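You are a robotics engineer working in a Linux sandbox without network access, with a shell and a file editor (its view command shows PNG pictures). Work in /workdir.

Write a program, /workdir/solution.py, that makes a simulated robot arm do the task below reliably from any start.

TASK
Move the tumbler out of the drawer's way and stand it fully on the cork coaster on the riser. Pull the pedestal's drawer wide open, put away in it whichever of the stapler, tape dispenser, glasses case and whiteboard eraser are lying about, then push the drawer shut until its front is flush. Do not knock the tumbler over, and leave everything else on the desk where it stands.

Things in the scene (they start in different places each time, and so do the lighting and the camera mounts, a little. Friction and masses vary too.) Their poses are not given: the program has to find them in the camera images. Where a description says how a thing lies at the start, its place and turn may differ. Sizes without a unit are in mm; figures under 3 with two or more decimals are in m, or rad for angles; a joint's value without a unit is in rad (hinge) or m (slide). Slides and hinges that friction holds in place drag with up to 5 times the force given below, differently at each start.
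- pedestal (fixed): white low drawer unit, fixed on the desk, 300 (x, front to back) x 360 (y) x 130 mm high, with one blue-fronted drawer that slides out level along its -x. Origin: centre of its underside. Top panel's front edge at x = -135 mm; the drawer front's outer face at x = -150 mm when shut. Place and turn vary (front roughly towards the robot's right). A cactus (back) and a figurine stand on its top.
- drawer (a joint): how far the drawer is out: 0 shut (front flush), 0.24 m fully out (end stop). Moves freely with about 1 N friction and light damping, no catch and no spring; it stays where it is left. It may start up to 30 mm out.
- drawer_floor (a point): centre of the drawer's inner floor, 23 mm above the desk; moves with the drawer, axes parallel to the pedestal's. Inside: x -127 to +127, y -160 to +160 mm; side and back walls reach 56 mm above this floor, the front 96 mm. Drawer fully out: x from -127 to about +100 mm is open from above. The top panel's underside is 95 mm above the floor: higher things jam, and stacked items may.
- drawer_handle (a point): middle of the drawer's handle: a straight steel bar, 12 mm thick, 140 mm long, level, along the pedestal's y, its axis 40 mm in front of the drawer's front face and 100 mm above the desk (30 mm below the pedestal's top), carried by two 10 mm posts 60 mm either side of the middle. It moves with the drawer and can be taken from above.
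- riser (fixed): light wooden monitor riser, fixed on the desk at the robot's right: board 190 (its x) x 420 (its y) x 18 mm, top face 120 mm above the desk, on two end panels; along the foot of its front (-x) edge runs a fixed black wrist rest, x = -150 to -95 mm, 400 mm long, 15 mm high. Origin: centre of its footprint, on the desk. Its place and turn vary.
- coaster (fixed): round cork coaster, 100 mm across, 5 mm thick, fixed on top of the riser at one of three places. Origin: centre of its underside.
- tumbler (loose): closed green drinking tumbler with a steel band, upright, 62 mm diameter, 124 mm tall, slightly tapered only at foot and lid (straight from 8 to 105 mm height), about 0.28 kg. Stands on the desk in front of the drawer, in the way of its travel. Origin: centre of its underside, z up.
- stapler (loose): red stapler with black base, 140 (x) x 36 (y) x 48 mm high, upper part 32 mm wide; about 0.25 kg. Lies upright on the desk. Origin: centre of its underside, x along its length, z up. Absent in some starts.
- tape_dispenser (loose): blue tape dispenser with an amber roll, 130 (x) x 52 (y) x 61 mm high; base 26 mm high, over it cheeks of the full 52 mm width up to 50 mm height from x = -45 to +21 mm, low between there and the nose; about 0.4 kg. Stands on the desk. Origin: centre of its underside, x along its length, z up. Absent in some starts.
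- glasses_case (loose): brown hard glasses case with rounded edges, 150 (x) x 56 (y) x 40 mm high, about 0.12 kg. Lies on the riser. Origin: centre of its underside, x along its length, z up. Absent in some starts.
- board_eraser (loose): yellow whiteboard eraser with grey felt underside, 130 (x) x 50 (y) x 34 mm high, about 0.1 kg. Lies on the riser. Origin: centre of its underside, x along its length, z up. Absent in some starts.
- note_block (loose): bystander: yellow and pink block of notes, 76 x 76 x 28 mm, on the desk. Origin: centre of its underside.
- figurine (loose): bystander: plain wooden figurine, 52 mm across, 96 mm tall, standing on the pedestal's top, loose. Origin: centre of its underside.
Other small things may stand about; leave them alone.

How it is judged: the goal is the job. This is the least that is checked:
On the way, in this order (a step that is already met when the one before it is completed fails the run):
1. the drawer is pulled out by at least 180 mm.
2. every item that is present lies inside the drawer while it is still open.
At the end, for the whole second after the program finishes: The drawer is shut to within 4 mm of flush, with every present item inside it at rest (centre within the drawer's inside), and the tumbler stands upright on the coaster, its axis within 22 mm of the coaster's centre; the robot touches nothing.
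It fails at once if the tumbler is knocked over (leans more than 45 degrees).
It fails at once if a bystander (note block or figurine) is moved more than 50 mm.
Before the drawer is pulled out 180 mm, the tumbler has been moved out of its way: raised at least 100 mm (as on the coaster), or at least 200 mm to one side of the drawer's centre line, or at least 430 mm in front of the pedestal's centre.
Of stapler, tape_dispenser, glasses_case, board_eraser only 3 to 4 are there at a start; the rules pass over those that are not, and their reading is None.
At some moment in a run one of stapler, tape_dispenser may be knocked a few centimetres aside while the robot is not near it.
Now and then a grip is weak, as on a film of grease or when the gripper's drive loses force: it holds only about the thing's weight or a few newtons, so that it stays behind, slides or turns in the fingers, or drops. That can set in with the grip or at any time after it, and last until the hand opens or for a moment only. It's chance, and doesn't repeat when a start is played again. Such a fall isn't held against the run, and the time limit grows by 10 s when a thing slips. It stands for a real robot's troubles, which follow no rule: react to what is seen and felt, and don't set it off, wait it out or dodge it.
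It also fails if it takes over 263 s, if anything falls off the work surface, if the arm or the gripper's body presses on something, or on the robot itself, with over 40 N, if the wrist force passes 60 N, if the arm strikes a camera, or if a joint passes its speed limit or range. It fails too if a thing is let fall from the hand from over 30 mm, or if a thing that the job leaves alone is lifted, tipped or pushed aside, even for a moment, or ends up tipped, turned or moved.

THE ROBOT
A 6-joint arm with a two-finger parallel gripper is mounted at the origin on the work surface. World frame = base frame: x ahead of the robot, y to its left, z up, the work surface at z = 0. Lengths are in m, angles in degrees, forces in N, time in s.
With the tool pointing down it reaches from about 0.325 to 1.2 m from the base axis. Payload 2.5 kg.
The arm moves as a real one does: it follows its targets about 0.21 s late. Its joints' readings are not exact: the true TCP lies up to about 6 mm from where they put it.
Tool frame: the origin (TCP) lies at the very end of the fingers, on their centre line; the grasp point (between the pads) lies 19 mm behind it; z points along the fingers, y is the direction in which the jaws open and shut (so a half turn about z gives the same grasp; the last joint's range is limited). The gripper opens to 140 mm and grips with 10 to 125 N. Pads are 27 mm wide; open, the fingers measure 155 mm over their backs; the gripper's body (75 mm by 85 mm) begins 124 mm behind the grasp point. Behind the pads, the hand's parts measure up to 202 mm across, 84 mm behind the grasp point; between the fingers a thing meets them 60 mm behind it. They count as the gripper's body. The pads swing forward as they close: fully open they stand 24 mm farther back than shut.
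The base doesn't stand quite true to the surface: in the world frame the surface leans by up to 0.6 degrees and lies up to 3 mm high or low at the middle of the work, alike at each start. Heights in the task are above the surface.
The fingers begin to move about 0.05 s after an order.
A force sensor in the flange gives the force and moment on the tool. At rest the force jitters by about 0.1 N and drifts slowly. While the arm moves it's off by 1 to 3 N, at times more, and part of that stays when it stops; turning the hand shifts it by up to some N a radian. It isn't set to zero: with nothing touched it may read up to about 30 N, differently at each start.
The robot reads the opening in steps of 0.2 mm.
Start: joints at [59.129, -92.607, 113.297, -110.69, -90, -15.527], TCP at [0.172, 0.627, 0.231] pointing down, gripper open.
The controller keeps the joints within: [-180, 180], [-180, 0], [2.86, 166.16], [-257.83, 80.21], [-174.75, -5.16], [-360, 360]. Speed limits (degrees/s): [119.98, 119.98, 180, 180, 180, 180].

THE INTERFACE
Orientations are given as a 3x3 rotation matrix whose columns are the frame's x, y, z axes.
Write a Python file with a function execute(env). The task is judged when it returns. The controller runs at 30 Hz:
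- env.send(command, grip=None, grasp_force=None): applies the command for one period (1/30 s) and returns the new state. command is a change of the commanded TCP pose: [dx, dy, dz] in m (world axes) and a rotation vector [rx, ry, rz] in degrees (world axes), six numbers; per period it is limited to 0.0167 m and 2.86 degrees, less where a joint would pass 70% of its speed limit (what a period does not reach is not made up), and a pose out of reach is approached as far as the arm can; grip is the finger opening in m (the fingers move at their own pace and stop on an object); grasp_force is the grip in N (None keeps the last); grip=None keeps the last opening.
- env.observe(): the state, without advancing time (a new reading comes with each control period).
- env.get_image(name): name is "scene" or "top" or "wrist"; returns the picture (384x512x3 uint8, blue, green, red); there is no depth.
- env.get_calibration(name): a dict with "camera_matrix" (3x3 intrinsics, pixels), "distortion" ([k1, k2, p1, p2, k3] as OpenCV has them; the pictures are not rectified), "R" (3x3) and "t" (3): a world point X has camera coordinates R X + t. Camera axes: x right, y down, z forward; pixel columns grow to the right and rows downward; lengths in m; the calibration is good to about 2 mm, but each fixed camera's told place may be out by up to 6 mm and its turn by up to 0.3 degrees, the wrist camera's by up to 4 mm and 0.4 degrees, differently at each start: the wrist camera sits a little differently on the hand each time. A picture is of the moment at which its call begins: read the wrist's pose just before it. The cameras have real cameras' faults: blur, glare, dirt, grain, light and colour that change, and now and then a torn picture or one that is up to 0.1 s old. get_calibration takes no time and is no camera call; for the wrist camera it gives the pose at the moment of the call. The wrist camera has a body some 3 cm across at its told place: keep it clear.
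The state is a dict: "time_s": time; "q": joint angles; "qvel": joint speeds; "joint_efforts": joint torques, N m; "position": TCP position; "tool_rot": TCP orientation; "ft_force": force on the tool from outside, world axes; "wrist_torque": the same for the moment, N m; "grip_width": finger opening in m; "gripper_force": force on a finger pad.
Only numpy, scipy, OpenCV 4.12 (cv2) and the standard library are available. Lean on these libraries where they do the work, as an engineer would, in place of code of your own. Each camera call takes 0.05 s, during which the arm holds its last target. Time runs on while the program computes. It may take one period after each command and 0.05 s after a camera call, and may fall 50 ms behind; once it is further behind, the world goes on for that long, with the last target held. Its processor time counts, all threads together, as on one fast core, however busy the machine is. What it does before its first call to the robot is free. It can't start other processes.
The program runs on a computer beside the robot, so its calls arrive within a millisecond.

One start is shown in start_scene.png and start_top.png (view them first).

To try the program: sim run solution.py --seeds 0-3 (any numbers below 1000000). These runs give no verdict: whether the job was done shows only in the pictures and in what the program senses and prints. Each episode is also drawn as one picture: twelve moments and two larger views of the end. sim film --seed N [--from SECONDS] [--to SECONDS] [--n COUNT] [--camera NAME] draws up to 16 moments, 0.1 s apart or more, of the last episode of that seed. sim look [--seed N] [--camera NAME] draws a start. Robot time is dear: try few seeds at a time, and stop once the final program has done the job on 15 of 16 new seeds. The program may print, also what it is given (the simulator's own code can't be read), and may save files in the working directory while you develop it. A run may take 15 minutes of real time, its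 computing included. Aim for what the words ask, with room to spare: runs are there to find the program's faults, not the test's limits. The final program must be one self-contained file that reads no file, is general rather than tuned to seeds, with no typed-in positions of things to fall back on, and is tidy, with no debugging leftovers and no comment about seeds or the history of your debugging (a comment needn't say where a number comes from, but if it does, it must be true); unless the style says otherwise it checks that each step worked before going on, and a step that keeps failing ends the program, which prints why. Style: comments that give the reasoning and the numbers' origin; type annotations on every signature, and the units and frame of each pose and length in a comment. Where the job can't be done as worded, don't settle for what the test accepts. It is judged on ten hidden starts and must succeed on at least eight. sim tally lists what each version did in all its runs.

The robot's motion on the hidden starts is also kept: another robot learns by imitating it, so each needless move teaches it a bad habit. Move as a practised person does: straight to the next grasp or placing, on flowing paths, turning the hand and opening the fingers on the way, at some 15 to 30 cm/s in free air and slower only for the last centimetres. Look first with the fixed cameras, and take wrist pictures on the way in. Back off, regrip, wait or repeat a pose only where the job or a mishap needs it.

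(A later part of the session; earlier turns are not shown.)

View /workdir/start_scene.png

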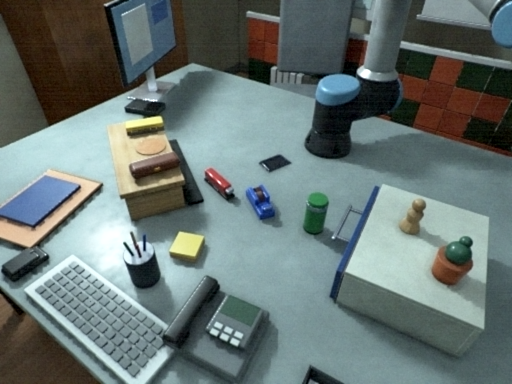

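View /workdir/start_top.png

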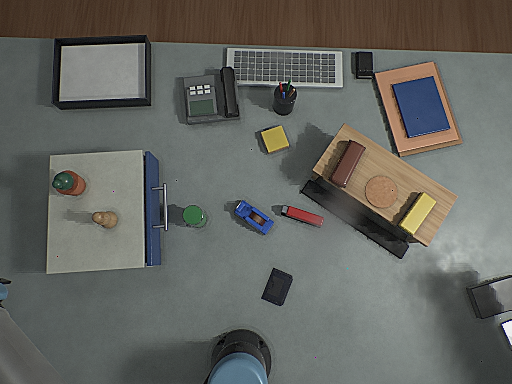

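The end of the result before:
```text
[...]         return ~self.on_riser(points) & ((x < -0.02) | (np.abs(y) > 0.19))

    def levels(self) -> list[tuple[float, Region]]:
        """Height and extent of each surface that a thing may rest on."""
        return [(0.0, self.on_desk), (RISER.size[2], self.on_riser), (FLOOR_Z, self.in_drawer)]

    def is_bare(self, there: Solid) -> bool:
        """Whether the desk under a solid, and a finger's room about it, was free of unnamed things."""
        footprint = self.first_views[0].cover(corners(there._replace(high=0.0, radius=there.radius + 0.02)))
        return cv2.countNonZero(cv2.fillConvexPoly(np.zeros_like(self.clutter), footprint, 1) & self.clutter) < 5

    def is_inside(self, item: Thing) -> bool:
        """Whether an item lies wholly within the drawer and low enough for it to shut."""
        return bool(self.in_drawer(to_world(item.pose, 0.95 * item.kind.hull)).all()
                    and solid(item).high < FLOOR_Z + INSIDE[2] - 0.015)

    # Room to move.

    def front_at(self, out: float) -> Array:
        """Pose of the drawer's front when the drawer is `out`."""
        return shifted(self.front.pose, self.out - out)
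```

```bash
cd /workdir && sed -n 1,480p solution.py
```

```bash
cd /workdir && sed -n 481,930p solution.py
```

```bash
cd /workdir && sed -n 931,1400p solution.py
```

```text
"""Tidy the desk: tumbler onto the coaster, loose items into the drawer, drawer shut.

Things are found by colour and size in the fixed cameras, then located to a few
millimetres by fitting their outlines to wrist pictures taken on the way in.

Units and frames: lengths in m, angles in rad, forces in N, times in s, unless a
comment says otherwise. Points and poses are in the world frame unless a comment
names another; here that is the robot's base frame with z measured from the desk
(see TO_BASE). A pose is (x, y, z, yaw). For a thing it is the centre of its
underside and the heading of its x axis. For the hand, which always points down, it
is the TCP and the heading of the tool's x axis. The frame of a pose has z up.
"""
from __future__ import annotations

import copy
import math
from contextlib import suppress
from dataclasses import dataclass, replace
from functools import partial
from itertools import product
from typing import Any, Callable, Iterable, NamedTuple, Sequence

import cv2
import numpy as np
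from numpy.typing import ArrayLike
from scipy.ndimage import gaussian_filter1d
from scipy.optimize import least_squares
from scipy.signal import find_peaks
from scipy.spatial.transform import Rotation

Array = np.ndarray
Region = Callable[[Array], Array]  # says which of some world points (n x 3) lie in it


class StepFailed(Exception):
    """A step cannot be completed; the message says why."""


class Mishap(Exception):
    """A thing slipped, was missed or was bumped; worth a fresh look and another try."""


# ---------------------------------------------------------------- geometry

# World to base frame, homogeneous. The base leans alike at each start; by touch, the
# desk rises 4 mm a metre along x and 9.5 mm a metre along y.
TO_BASE = np.array([[1, 0, 0, 0], [0, 1, 0, 0], [0.004, 0.0095, 1, -0.0025], [0, 0, 0, 1]])


def turn(yaw: float) -> Array:
    """Rotation matrix about the vertical."""
    c, s = np.cos(yaw), np.sin(yaw)
    return np.array([[c, -s, 0.0], [s, c, 0.0], [0.0, 0.0, 1.0]])


def to_world(pose: Array, points: ArrayLike) -> Array:
    """Points given in the frame of `pose`, in the world frame."""
    return np.asarray(points) @ turn(pose[3]).T + pose[:3]


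def to_local(pose: Array, points: ArrayLike) -> Array:
    """World points, in the frame of `pose`."""
    return (np.asarray(points) - pose[:3]) @ turn(pose[3])


def shifted(pose: Array, x: float = 0.0, y: float = 0.0, z: float = 0.0, yaw: float = 0.0) -> Array:
    """`pose` moved along its own axes and turned."""
    return np.append(to_world(pose, (x, y, z)), pose[3] + yaw)


def at_height(pose: Array, z: float) -> Array:
    """`pose` at world height z."""
    return np.array([pose[0], pose[1], z, pose[3]])


def facing(pose: Array, yaw: float) -> Array:
    """`pose`, turned by the half turns that bring its heading nearest to `yaw`."""
    return shifted(pose, yaw=np.pi * round((yaw - pose[3]) / np.pi))


def box(length: float, width: float, low: float, high: float) -> Array:
    """Corners of a box centred on the z axis, between two heights."""
    return np.array(list(product((-length / 2, length / 2), (-width / 2, width / 2), (low, high))))


def cylinder(diameter: float, low: float, high: float) -> Array:
    """Points on both rims of a cylinder about the z axis."""
    angles = np.linspace(0, 2 * np.pi, 24, endpoint=False)
    return np.array([(diameter / 2 * np.cos(a), diameter / 2 * np.sin(a), z)
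                     for a in angles for z in (low, high)])


@dataclass(frozen=True, eq=False)
class Kind:
    """What a thing looks like. Lengths in m, in the thing's own frame."""
    name: str
    size: tuple[float, float, float]    # bounding box: length (x), width (y), height
    colour: tuple[float, float, float]  # weights on log blue, green, red that make it stand out
    hull: Array                         # points whose convex hull is its coloured part
    limits: tuple[float, float] = (0.0, 1.0)  # range of the colour score that counts in a search
    faintest: float = 0.02              # a find that shows less clearly than this is something else


@dataclass(eq=False)
class Thing:
    """A thing of some kind at a world pose."""
    kind: Kind
    pose: Array


def rolled(kind: Kind) -> list[Kind]:
    """A kind as it is when lying on either of its sides."""
    length, width, height = kind.size
    centred = kind.hull - (0, 0, height / 2)
    return [replace(kind, size=(length, height, width),
                    hull=Rotation.from_euler("x", angle).apply(centred) + (0, 0, width / 2))
            for angle in (-np.pi / 2, np.pi / 2)]


def displacement(thing: Thing, pose: Array) -> float:
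    """How far the ends of a thing move, at most, if it goes to `pose` either way round."""
    ends = box(thing.kind.size[0], 0.0, 0.0, 0.0)
    moves = to_world(facing(pose, thing.pose[3]), ends) - to_world(thing.pose, ends)
    return float(np.linalg.norm(moves, axis=1).max())


# Weights that sum to zero make a score that shade does not change, and that a colour
# cast only offsets. WHITE is the red channel alone: the blue front is dark in it.
GREEN = YELLOW = (-0.5, 1.0, -0.5)
BLUE = (1.0, 0.0, -1.0)
RED = (0.3, -1.3, 1.0)
BROWN = (0.3, -1.0, 0.65)
WOOD = (-1.0, 0.0, 1.0)
CORK = (-0.3, -1.0, 1.0)  # redder and a little darker than the wood about it
FELT = (1.0, -0.8, 0.0)   # a little bluer and lighter than the desk
WHITE = (0.0, 0.0, 1.0)

# Sizes are the task's; the coloured parts within them are measured from pictures.
LID = Kind("tumbler", (0.062, 0.062, 0.124), GREEN, cylinder(0.054, 0.114, 0.124))
TUMBLER = replace(LID, hull=np.vstack([cylinder(0.062, 0.006, 0.1), LID.hull]))
COASTER = Kind("coaster", (0.100, 0.100, 0.005), CORK, cylinder(0.100, 0.0, 0.005), (-1.0, 1.0))
RISER = Kind("riser", (0.190, 0.420, 0.120), WOOD, box(0.190, 0.420, 0.102, 0.120), (0.0, 0.6))
# Of the pedestal only the top panel's front edge is fitted.
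PANEL = Kind("pedestal", (0.285, 0.360, 0.130), WHITE, box(0.080, 0.280, 0.118, 0.130) - (0.1025, 0, 0))
FRONT = Kind("drawer front", (0.015, 0.352, 0.119), BLUE, box(0.015, 0.352, 0.006, 0.119), (0.0, 0.6), 0.005)
FRONT_TOP = replace(FRONT, hull=box(0.015, 0.352, 0.118, 0.119))
NOTES = Kind("note block", (0.076, 0.076, 0.028), WOOD, box(0.076, 0.076, 0.014, 0.028))
# The stapler's box is centred on its red arm, and is long enough for the hinge to be at either end.
STAPLER = Kind("stapler", (0.160, 0.036, 0.048), RED, box(0.117, 0.032, 0.025, 0.048), faintest=0.17)
TAPE = Kind("tape dispenser", (0.130, 0.052, 0.061), BLUE,
            np.vstack([box(0.126, 0.051, 0.0, 0.026), box(0.066, 0.052, 0.026, 0.050)]), faintest=0.13)
CASE = Kind("glasses case", (0.150, 0.056, 0.040), BROWN,
            np.vstack([box(0.146, 0.054, 0.010, 0.030), box(0.136, 0.040, 0.0, 0.040)]), faintest=0.03)
ERASER = Kind("eraser", (0.130, 0.050, 0.034), YELLOW, box(0.130, 0.050, 0.010, 0.032), faintest=0.03)
# Upside down, the eraser shows only its felt.
FELT_UP = Kind("eraser", ERASER.size, FELT, box(0.130, 0.050, 0.024, 0.034), (-1.0, 1.0), 0.02)


# ---------------------------------------------------------------- vision

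class View:
    """A rectified picture with the pose of the camera that took it."""

    def __init__(self, image: Array, calibration: dict[str, Any]) -> None:
        matrix = np.asarray(calibration["camera_matrix"], float)
        if np.any(calibration["distortion"]):
            image = cv2.undistort(image, matrix, np.asarray(calibration["distortion"], float))
        # The 15 grey levels keep the grain in dark places from passing for colour.
        self.log = np.log(cv2.GaussianBlur(image.astype(np.float32), (0, 0), 0.7) + 15)
        self.projection = matrix @ np.column_stack([calibration["R"], calibration["t"]]) @ TO_BASE
        self.focal = matrix[0, 0]
        self.usable = np.pad(np.ones(np.subtract(image.shape[:2], 8), np.uint8), 4)

    def allow_for(self, error: Array) -> None:
        """Correct for a camera that puts things this far (world vector) from their true places."""
        self.projection[:, 3] += self.projection[:, :3] @ error

    def project(self, points: Array) -> Array:
        """Pixels (column, row) of world points."""
        rays = points @ self.projection[:, :3].T + self.projection[:, 3]
        return rays[:, :2] / np.maximum(rays[:, 2:], 0.01)

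    def pixels_per_metre(self, point: Array) -> float:
        """The picture's scale at a world point."""
        return self.focal / max(self.projection[2] @ np.append(point, 1.0), 0.05)

    def cover(self, points: Array) -> Array:
        """The polygon of pixels that the convex hull of these world points covers."""
        return cv2.convexHull(self.project(points).round().astype(np.int32))

    def hide(self, points: Array) -> None:
        """Keep searches and fits off the pixels that the hull of these world points covers."""
        hull = self.cover(points)
        cv2.fillConvexPoly(self.usable, hull, 0)
        cv2.polylines(self.usable, [hull], True, 0, 7)

    def score(self, kind: Kind) -> Array:
        """How much more each pixel has of a kind's colour than the desk, which fills most of the picture."""
        score = cv2.transform(self.log, np.array([kind.colour], np.float32))
        return np.clip(score - np.median(score[::8, ::8]), *kind.limits)


def sample(image: Array, pixels: Array) -> Array:
    """The image's values at a 2-d array of (column, row) positions."""
    return cv2.remap(image, pixels.astype(np.float32), None, cv2.INTER_LINEAR,
                     borderMode=cv2.BORDER_REPLICATE)


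def search(view: View, kind: Kind, centre: Array, radius: float, allowed: Region | None) -> Array:
    """Rough world pose of the patch that looks most like `kind`.

    Looks within `radius` of the world point `centre`, in the `allowed` region, for a
    thing standing at that point's height. A patch is rated by the weakest of its four
    sides, so longer or wider things of the same colour score nothing.
    """
    cell, rim = 0.004, 3  # m a cell, about a pixel of the fixed cameras; cells across a side strip
    nx, ny = (int(s / cell / 2) * 2 + 1 for s in np.ptp(kind.hull, axis=0)[:2])
    dx, dy = nx // 2 + rim, ny // 2 + rim
    half = int(radius / cell)
    edge = max(dx, dy) + rim
    steps = np.arange(-half, half + 1) * cell
    grid = np.stack([*np.meshgrid(steps, steps), np.zeros((steps.size,) * 2)], axis=-1)
    mask = np.linalg.norm(grid, axis=-1) <= radius
    if allowed:
        mask &= allowed(grid.reshape(-1, 3) + centre[:3]).reshape(mask.shape)
    score = view.score(kind) * view.usable
    level = kind.hull[:, 2].mean()

    def window(image: Array, x: int = 0, y: int = 0) -> Array:
        return image[edge + y:edge + y + steps.size, edge + x:edge + x + steps.size]

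    best = (np.append(centre[:3], 0.0), 0.0)
    for yaw in np.linspace(0, np.pi, max(18, max(nx, ny) // 2), endpoint=False):
        # A plan view turned by yaw, in which the thing would be an upright rectangle.
        frame = np.append(centre[:3], yaw)
        corner = to_world(frame, (-(half + edge) * cell, -(half + edge) * cell, level))
        plane = np.vstack([np.column_stack([turn(yaw)[:, :2] * cell, corner]), (0, 0, 1)])
        plan = cv2.warpPerspective(score, view.projection @ plane, (steps.size + 2 * edge,) * 2,
                                   flags=cv2.INTER_LINEAR | cv2.WARP_INVERSE_MAP)
        ends, sides = cv2.blur(plan, (rim, ny)), cv2.blur(plan, (nx, rim))
        around = np.maximum(np.maximum(window(ends, x=dx), window(ends, x=-dx)),
                            np.maximum(window(sides, y=dy), window(sides, y=-dy)))
        spin = cv2.getRotationMatrix2D((half, half), np.degrees(yaw), 1.0)
        _, rating, _, (i, j) = cv2.minMaxLoc(window(cv2.blur(plan, (nx, ny))) - around,
                                             cv2.warpAffine(mask.astype(np.uint8), spin, mask.shape))
        if rating > best[1]:
            best = (shifted(frame, steps[i], steps[j]), rating)
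    return best[0]


def outline(view: View, thing: Thing) -> tuple[Array, Array]:
    """80 points on a thing's silhouette (its own frame) and their outward normals (picture)."""
    pixels = view.project(to_world(thing.pose, thing.kind.hull))
    ring = cv2.convexHull(pixels.astype(np.float32), returnPoints=False)[:, 0]
    ring = np.append(ring, ring[0])
    edges = np.diff(pixels[ring], axis=0)
    lengths = np.linalg.norm(edges, axis=1) + 1e-9
    along = np.interp((np.arange(80) + 0.5) / 80 * lengths.sum(),
                      np.append(0, np.cumsum(lengths)), np.arange(ring.size))
    index, share = along.astype(int), (along % 1)[:, None]
    points = (1 - share) * thing.kind.hull[ring[index]] + share * thing.kind.hull[ring[index + 1]]
    return points, (edges[:, ::-1] * (1, -1) / lengths[:, None])[index]


def find_edges(view: View, thing: Thing, reach: float) -> tuple[Array, Array, Array]:
    """Where the thing's colour ends, within `reach` (m) of its expected outline.

    Returns outline points (thing's frame), their normals and the edge pixels found.
    """
    points, normals = outline(view, thing)
    world = to_world(thing.pose, points)
    span = int(reach * view.pixels_per_metre(world.mean(axis=0))) + 3
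    offsets = np.arange(-span, span + 0.1, 0.25)
    lines = view.project(world)[:, None] + offsets[:, None] * normals[:, None]
    fall = -gaussian_filter1d(sample(view.log, lines) @ thing.kind.colour, 3, order=1, mode="nearest")
    usable = sample(view.usable, lines)
    # Of two like edges the nearer wins; one far weaker than the others is grain.
    peak = np.argmax(fall * usable * np.exp(-0.5 * (offsets / span) ** 2), axis=1)
    rows = np.arange(len(points))
    strength = fall[rows, peak] * usable[rows, peak] * usable[:, offsets.size // 2]
    keep = strength > max(0.2 * np.percentile(strength, 85), 1e-3)
    return points[keep], normals[keep], lines[rows, peak][keep]


def fit(views: Sequence[View], thing: Thing, reach: float = 0.012) -> tuple[Array, float]:
    """Slide and turn a thing until its outline lies on the colour edges in the views.

    Returns its world pose and the share of its unhidden outline that has an edge within 1.5 px.
    """
    start = thing.pose
    change = np.zeros(3)  # world x and y, and yaw

    def moved(by: Array) -> Array:
        return start + (by[0], by[1], 0.0, by[2])

    def misses(by: Array) -> Array:
        gaps = [np.sum((view.project(to_world(moved(by), points)) - pixels) * normals, axis=1)
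                for view, (points, normals, pixels) in zip(views, edges)]
        # The last three terms hold still what the outline leaves free, like a disc's yaw.
        return np.concatenate([*gaps, by / (0.01, 0.01, 0.1)])

    for share in (1.0, 0.5, 0.2):
        edges = [find_edges(view, Thing(thing.kind, moved(change)), reach * share) for view in views]
        change = least_squares(misses, change, loss="soft_l1", f_scale=0.7,
                               x_scale=(0.01, 0.01, 0.1), max_nfev=8).x
    found = Thing(thing.kind, moved(change))
    unhidden = sum(int(sample(view.usable, view.project(to_world(found.pose, outline(view, found)[0]))[None]).sum())
                   for view in views)
    return found.pose, np.sum(np.abs(misses(change)[:-3]) < 1.5) / max(unhidden, 30)


def contrast(view: View, thing: Thing) -> float:
    """How far the thing's colour drops across two thirds or more of its outline."""
    points, normals = outline(view, thing)
    across = np.array([-3.0, -2.0, 2.0, 3.0])  # px outwards, clear of the blur
    lines = view.project(to_world(thing.pose, points))[:, None] + across[:, None] * normals[:, None]
    values = sample(view.score(thing.kind), lines)
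    seen = sample(view.usable, lines).all(axis=1)
    return float(np.percentile(values[seen] @ -np.sign(across) / 2, 33)) if seen.sum() > 20 else 0.0


def blue_part(view: View, pose: Array) -> Thing:
    """The drawer's front at a pose, as this view shows it: from behind, only its top is blue."""
    camera = -np.linalg.solve(view.projection[:, :3], view.projection[:, 3])
    return Thing(FRONT if to_local(pose, camera)[0] < 0 else FRONT_TOP, pose)


def fit_front(view: View, pose: Array, reach: float) -> tuple[Array, float]:
    """`fit` the drawer's front, then centre it between its ends, which are too short to steer a fit."""
    pose, share = fit([view], blue_part(view, pose), reach)
    width = round(FRONT.size[1] * 1000)
    ys = np.arange(-width // 2 - 70, width // 2 + 71) / 1000  # the middle may be up to 70 mm off
    grid = to_world(pose, list(product((-0.003, 0.0, 0.003), ys, [FRONT.size[2]])))
    blueness = sample(view.log, view.project(grid).reshape(3, -1, 2)).mean(axis=0) @ BLUE
    rise = gaussian_filter1d(blueness, 4, order=1, mode="nearest")
    return shifted(pose, y=(np.argmax(rise[:-width] - rise[width:]) - 70) / 1000), share


def end_offset(view: View, thing: Thing, expected: float) -> float:
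    """How far in from where its pose puts it a thing's -x end shows: the clear edge nearest `expected`."""
    hull = LID.hull if thing.kind is TUMBLER else thing.kind.hull
    end = hull[hull[:, 0] < hull[:, 0].min() + 0.001]
    offsets = np.arange(-0.015, 0.045, 0.001)
    # Three lines along its top, on the side that the finger's link leaves in view.
    grid = list(product(end[0, 0] + offsets, end[:, 1].mean() - np.arange(3) * 0.004, [end[:, 2].max()]))
    colours = sample(view.log, view.project(to_world(thing.pose, grid)).reshape(-1, 3, 2)).mean(axis=1)
    rise = gaussian_filter1d(colours @ thing.kind.colour, 2, order=1, mode="nearest")
    edges = offsets[find_peaks(rise, height=0.45 * rise.max())[0]]
    return float(min(edges, key=lambda edge: abs(edge - expected), default=offsets[-1]))


def judge(views: Sequence[View], thing: Thing, together: bool = False) -> tuple[Thing, float]:
    """Fit a candidate in the views that show it; returns it and how clearly the best two do.

    Each camera's told pose is a little out, so each rates its own fit. If they must
    fit `together`, the rating also tells whether the candidate's height is right.
    """
    fits = [fit([view], thing) for view in views]
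    ratings = [share * contrast(view, Thing(thing.kind, pose)) for view, (pose, share) in zip(views, fits)]
    showing = [view for view, rating in zip(views, ratings) if rating > 0.3 * max(ratings)]
    pose, share = fit(showing or views, thing)
    return Thing(thing.kind, pose), float(np.mean(sorted(ratings)[-2:]) * (share if together else 1.0))


def locate(views: Sequence[View], kind: Kind, centre: Array, radius: float,
           allowed: Region | None = None) -> tuple[Thing, float]:
    """The best candidate (see `search`) and how clearly it shows (see `judge`).

    Every view proposes one, so that one camera makes up for glare or the arm in another.
    """
    finds = [(Thing(kind, np.append(centre[:3], 0.0)), 0.0)]
    for view in views:
        rough = Thing(kind, search(view, kind, centre, radius, allowed))
        thing, rating = judge(views, Thing(kind, fit([view], rough, 0.02)[0]))
        if not allowed or allowed(thing.pose[None, :3])[0]:
            finds.append((thing, rating))
    return max(finds, key=lambda find: find[1])


def rim_votes(view: View, kind: Kind, centres: Array) -> Array:
    """For each world point, how much of a disc's rim shows about it (-1 to 1).

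    Every stretch of rim has one vote however strong its edge, so a faint but whole
    circle beats the shadows beside it.
    """
    rim = kind.hull[1::2]
    score = cv2.GaussianBlur(view.score(kind), (0, 0), 0.7)
    inner, outer = (view.project((centres[:, None] + rim * (k, k, 1)).reshape(-1, 3)).reshape(len(centres), -1, 2)
                    for k in (0.9, 1.14))
    votes = np.tanh((sample(score, inner) - sample(score, outer)) / 0.04)
    return np.mean(votes * sample(view.usable, inner) * sample(view.usable, outer), axis=1)


# ---------------------------------------------------------------- clearances

class Solid(NamedTuple):
    """An upright box in the world frame, its sides grown by `radius` (a cylinder has only that)."""
    x: float
    y: float
    yaw: float
    length: float
    width: float
    low: float
    high: float
    radius: float = 0.0


def block(pose: Array, length: float, width: float, low: float, high: float, radius: float = 0.0) -> Solid:
    """A solid centred on `pose`, between two heights above it."""
    x, y, z, yaw = pose.tolist()
    return Solid(x, y, yaw, length, width, z + low, z + high, radius)


def solid(thing: Thing) -> Solid:
    """The room that a thing takes up."""
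    length, width, height = thing.kind.size
    if thing.kind is TUMBLER:
        return block(thing.pose, 0.0, 0.0, 0.0, height, width / 2)
    return block(thing.pose, length, width, 0.0, height)


def corners(s: Solid) -> Array:
    """World corners of a solid's bounding box."""
    return to_world(np.array([s.x, s.y, 0.0, s.yaw]),
                    box(s.length + 2 * s.radius, s.width + 2 * s.radius, s.low, s.high))


def side_gap(a: Solid, b: Solid) -> float:
    """Gap between two solids seen from above, by separating axes; negative if they overlap."""
    c, s = abs(math.cos(a.yaw - b.yaw)), abs(math.sin(a.yaw - b.yaw))
    dx, dy, gaps = b.x - a.x, b.y - a.y, []
    for p, q in ((a, b), (b, a)):
        ux, uy = math.cos(p.yaw), math.sin(p.yaw)
        gaps.append(abs(dx * ux + dy * uy) - (p.length + c * q.length + s * q.width) / 2)
        gaps.append(abs(dy * ux - dx * uy) - (p.width + s * q.length + c * q.width) / 2)
    return max(gaps) - a.radius - b.radius


def clearance(parts: Iterable[Solid], obstacles: Iterable[Solid]) -> float:
    """Least side gap between the parts and those obstacles that they do not pass over."""
    return min((side_gap(a, b) for a, b in product(parts, obstacles) if a.low < b.high + 0.003), default=1.0)


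def hand(pose: Array, opening: float) -> list[Solid]:
    """The hand at a TCP pose: pads, finger links, body and wrist camera."""
    # The task gives 155 mm over the pads and 202 mm over the links at a 140 mm opening.
    # The pads' length and the links' least width are measured from pictures.
    return [block(pose, 0.027, opening + 0.015, 0.0, 0.06),
            block(pose, 0.039, opening + 0.062, 0.06, 0.14),
            block(pose, 0.075, max(0.13, opening + 0.045), 0.14, 0.4),
            block(shifted(pose, 0.081, 0.017), 0.035, 0.035, 0.2, 0.24)]


# ---------------------------------------------------------------- the robot

PERIOD = 1 / 30             # s, the controller's
RAMP = 14                   # periods over which a move gains or sheds its speed
FAST, CARRY, NEAR = 0.28, 0.25, 0.14  # m/s: empty, laden, and while closing in on something
CREEP = 0.013               # m/s into a contact: the force peaks at about 2 N for each mm/s
TURN_RATE = np.radians(62)  # rad/s: with the base's swing, within 70% of the last joint's limit
INNER_REACH = 0.335         # m from the base axis: the task's 0.325 and a margin
TOUCH, BUMP = 5.0, 18.0     # N of sudden force, above the sensor's 3 N: a contact, and a collision
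GRIP = 18.0                 # N a pad: several times the heaviest item's weight


class Robot:
    """Flowing moves, the fingers and the cameras.

    Moves are queued as changes of pose per period. Each starts to gain speed as the
    one before it slows down, which rounds the corner between them.
    """

    def __init__(self, env: Any) -> None:
        self.env = env
        self.state = env.observe()
        self.sent = self.pose  # the pose last commanded
        self.goal = self.pose  # the pose at the end of the queue
        self.queue = np.zeros((0, 4))
        self.last_ramp = RAMP
        self.rest_force = np.array(self.state["ft_force"], float)
```

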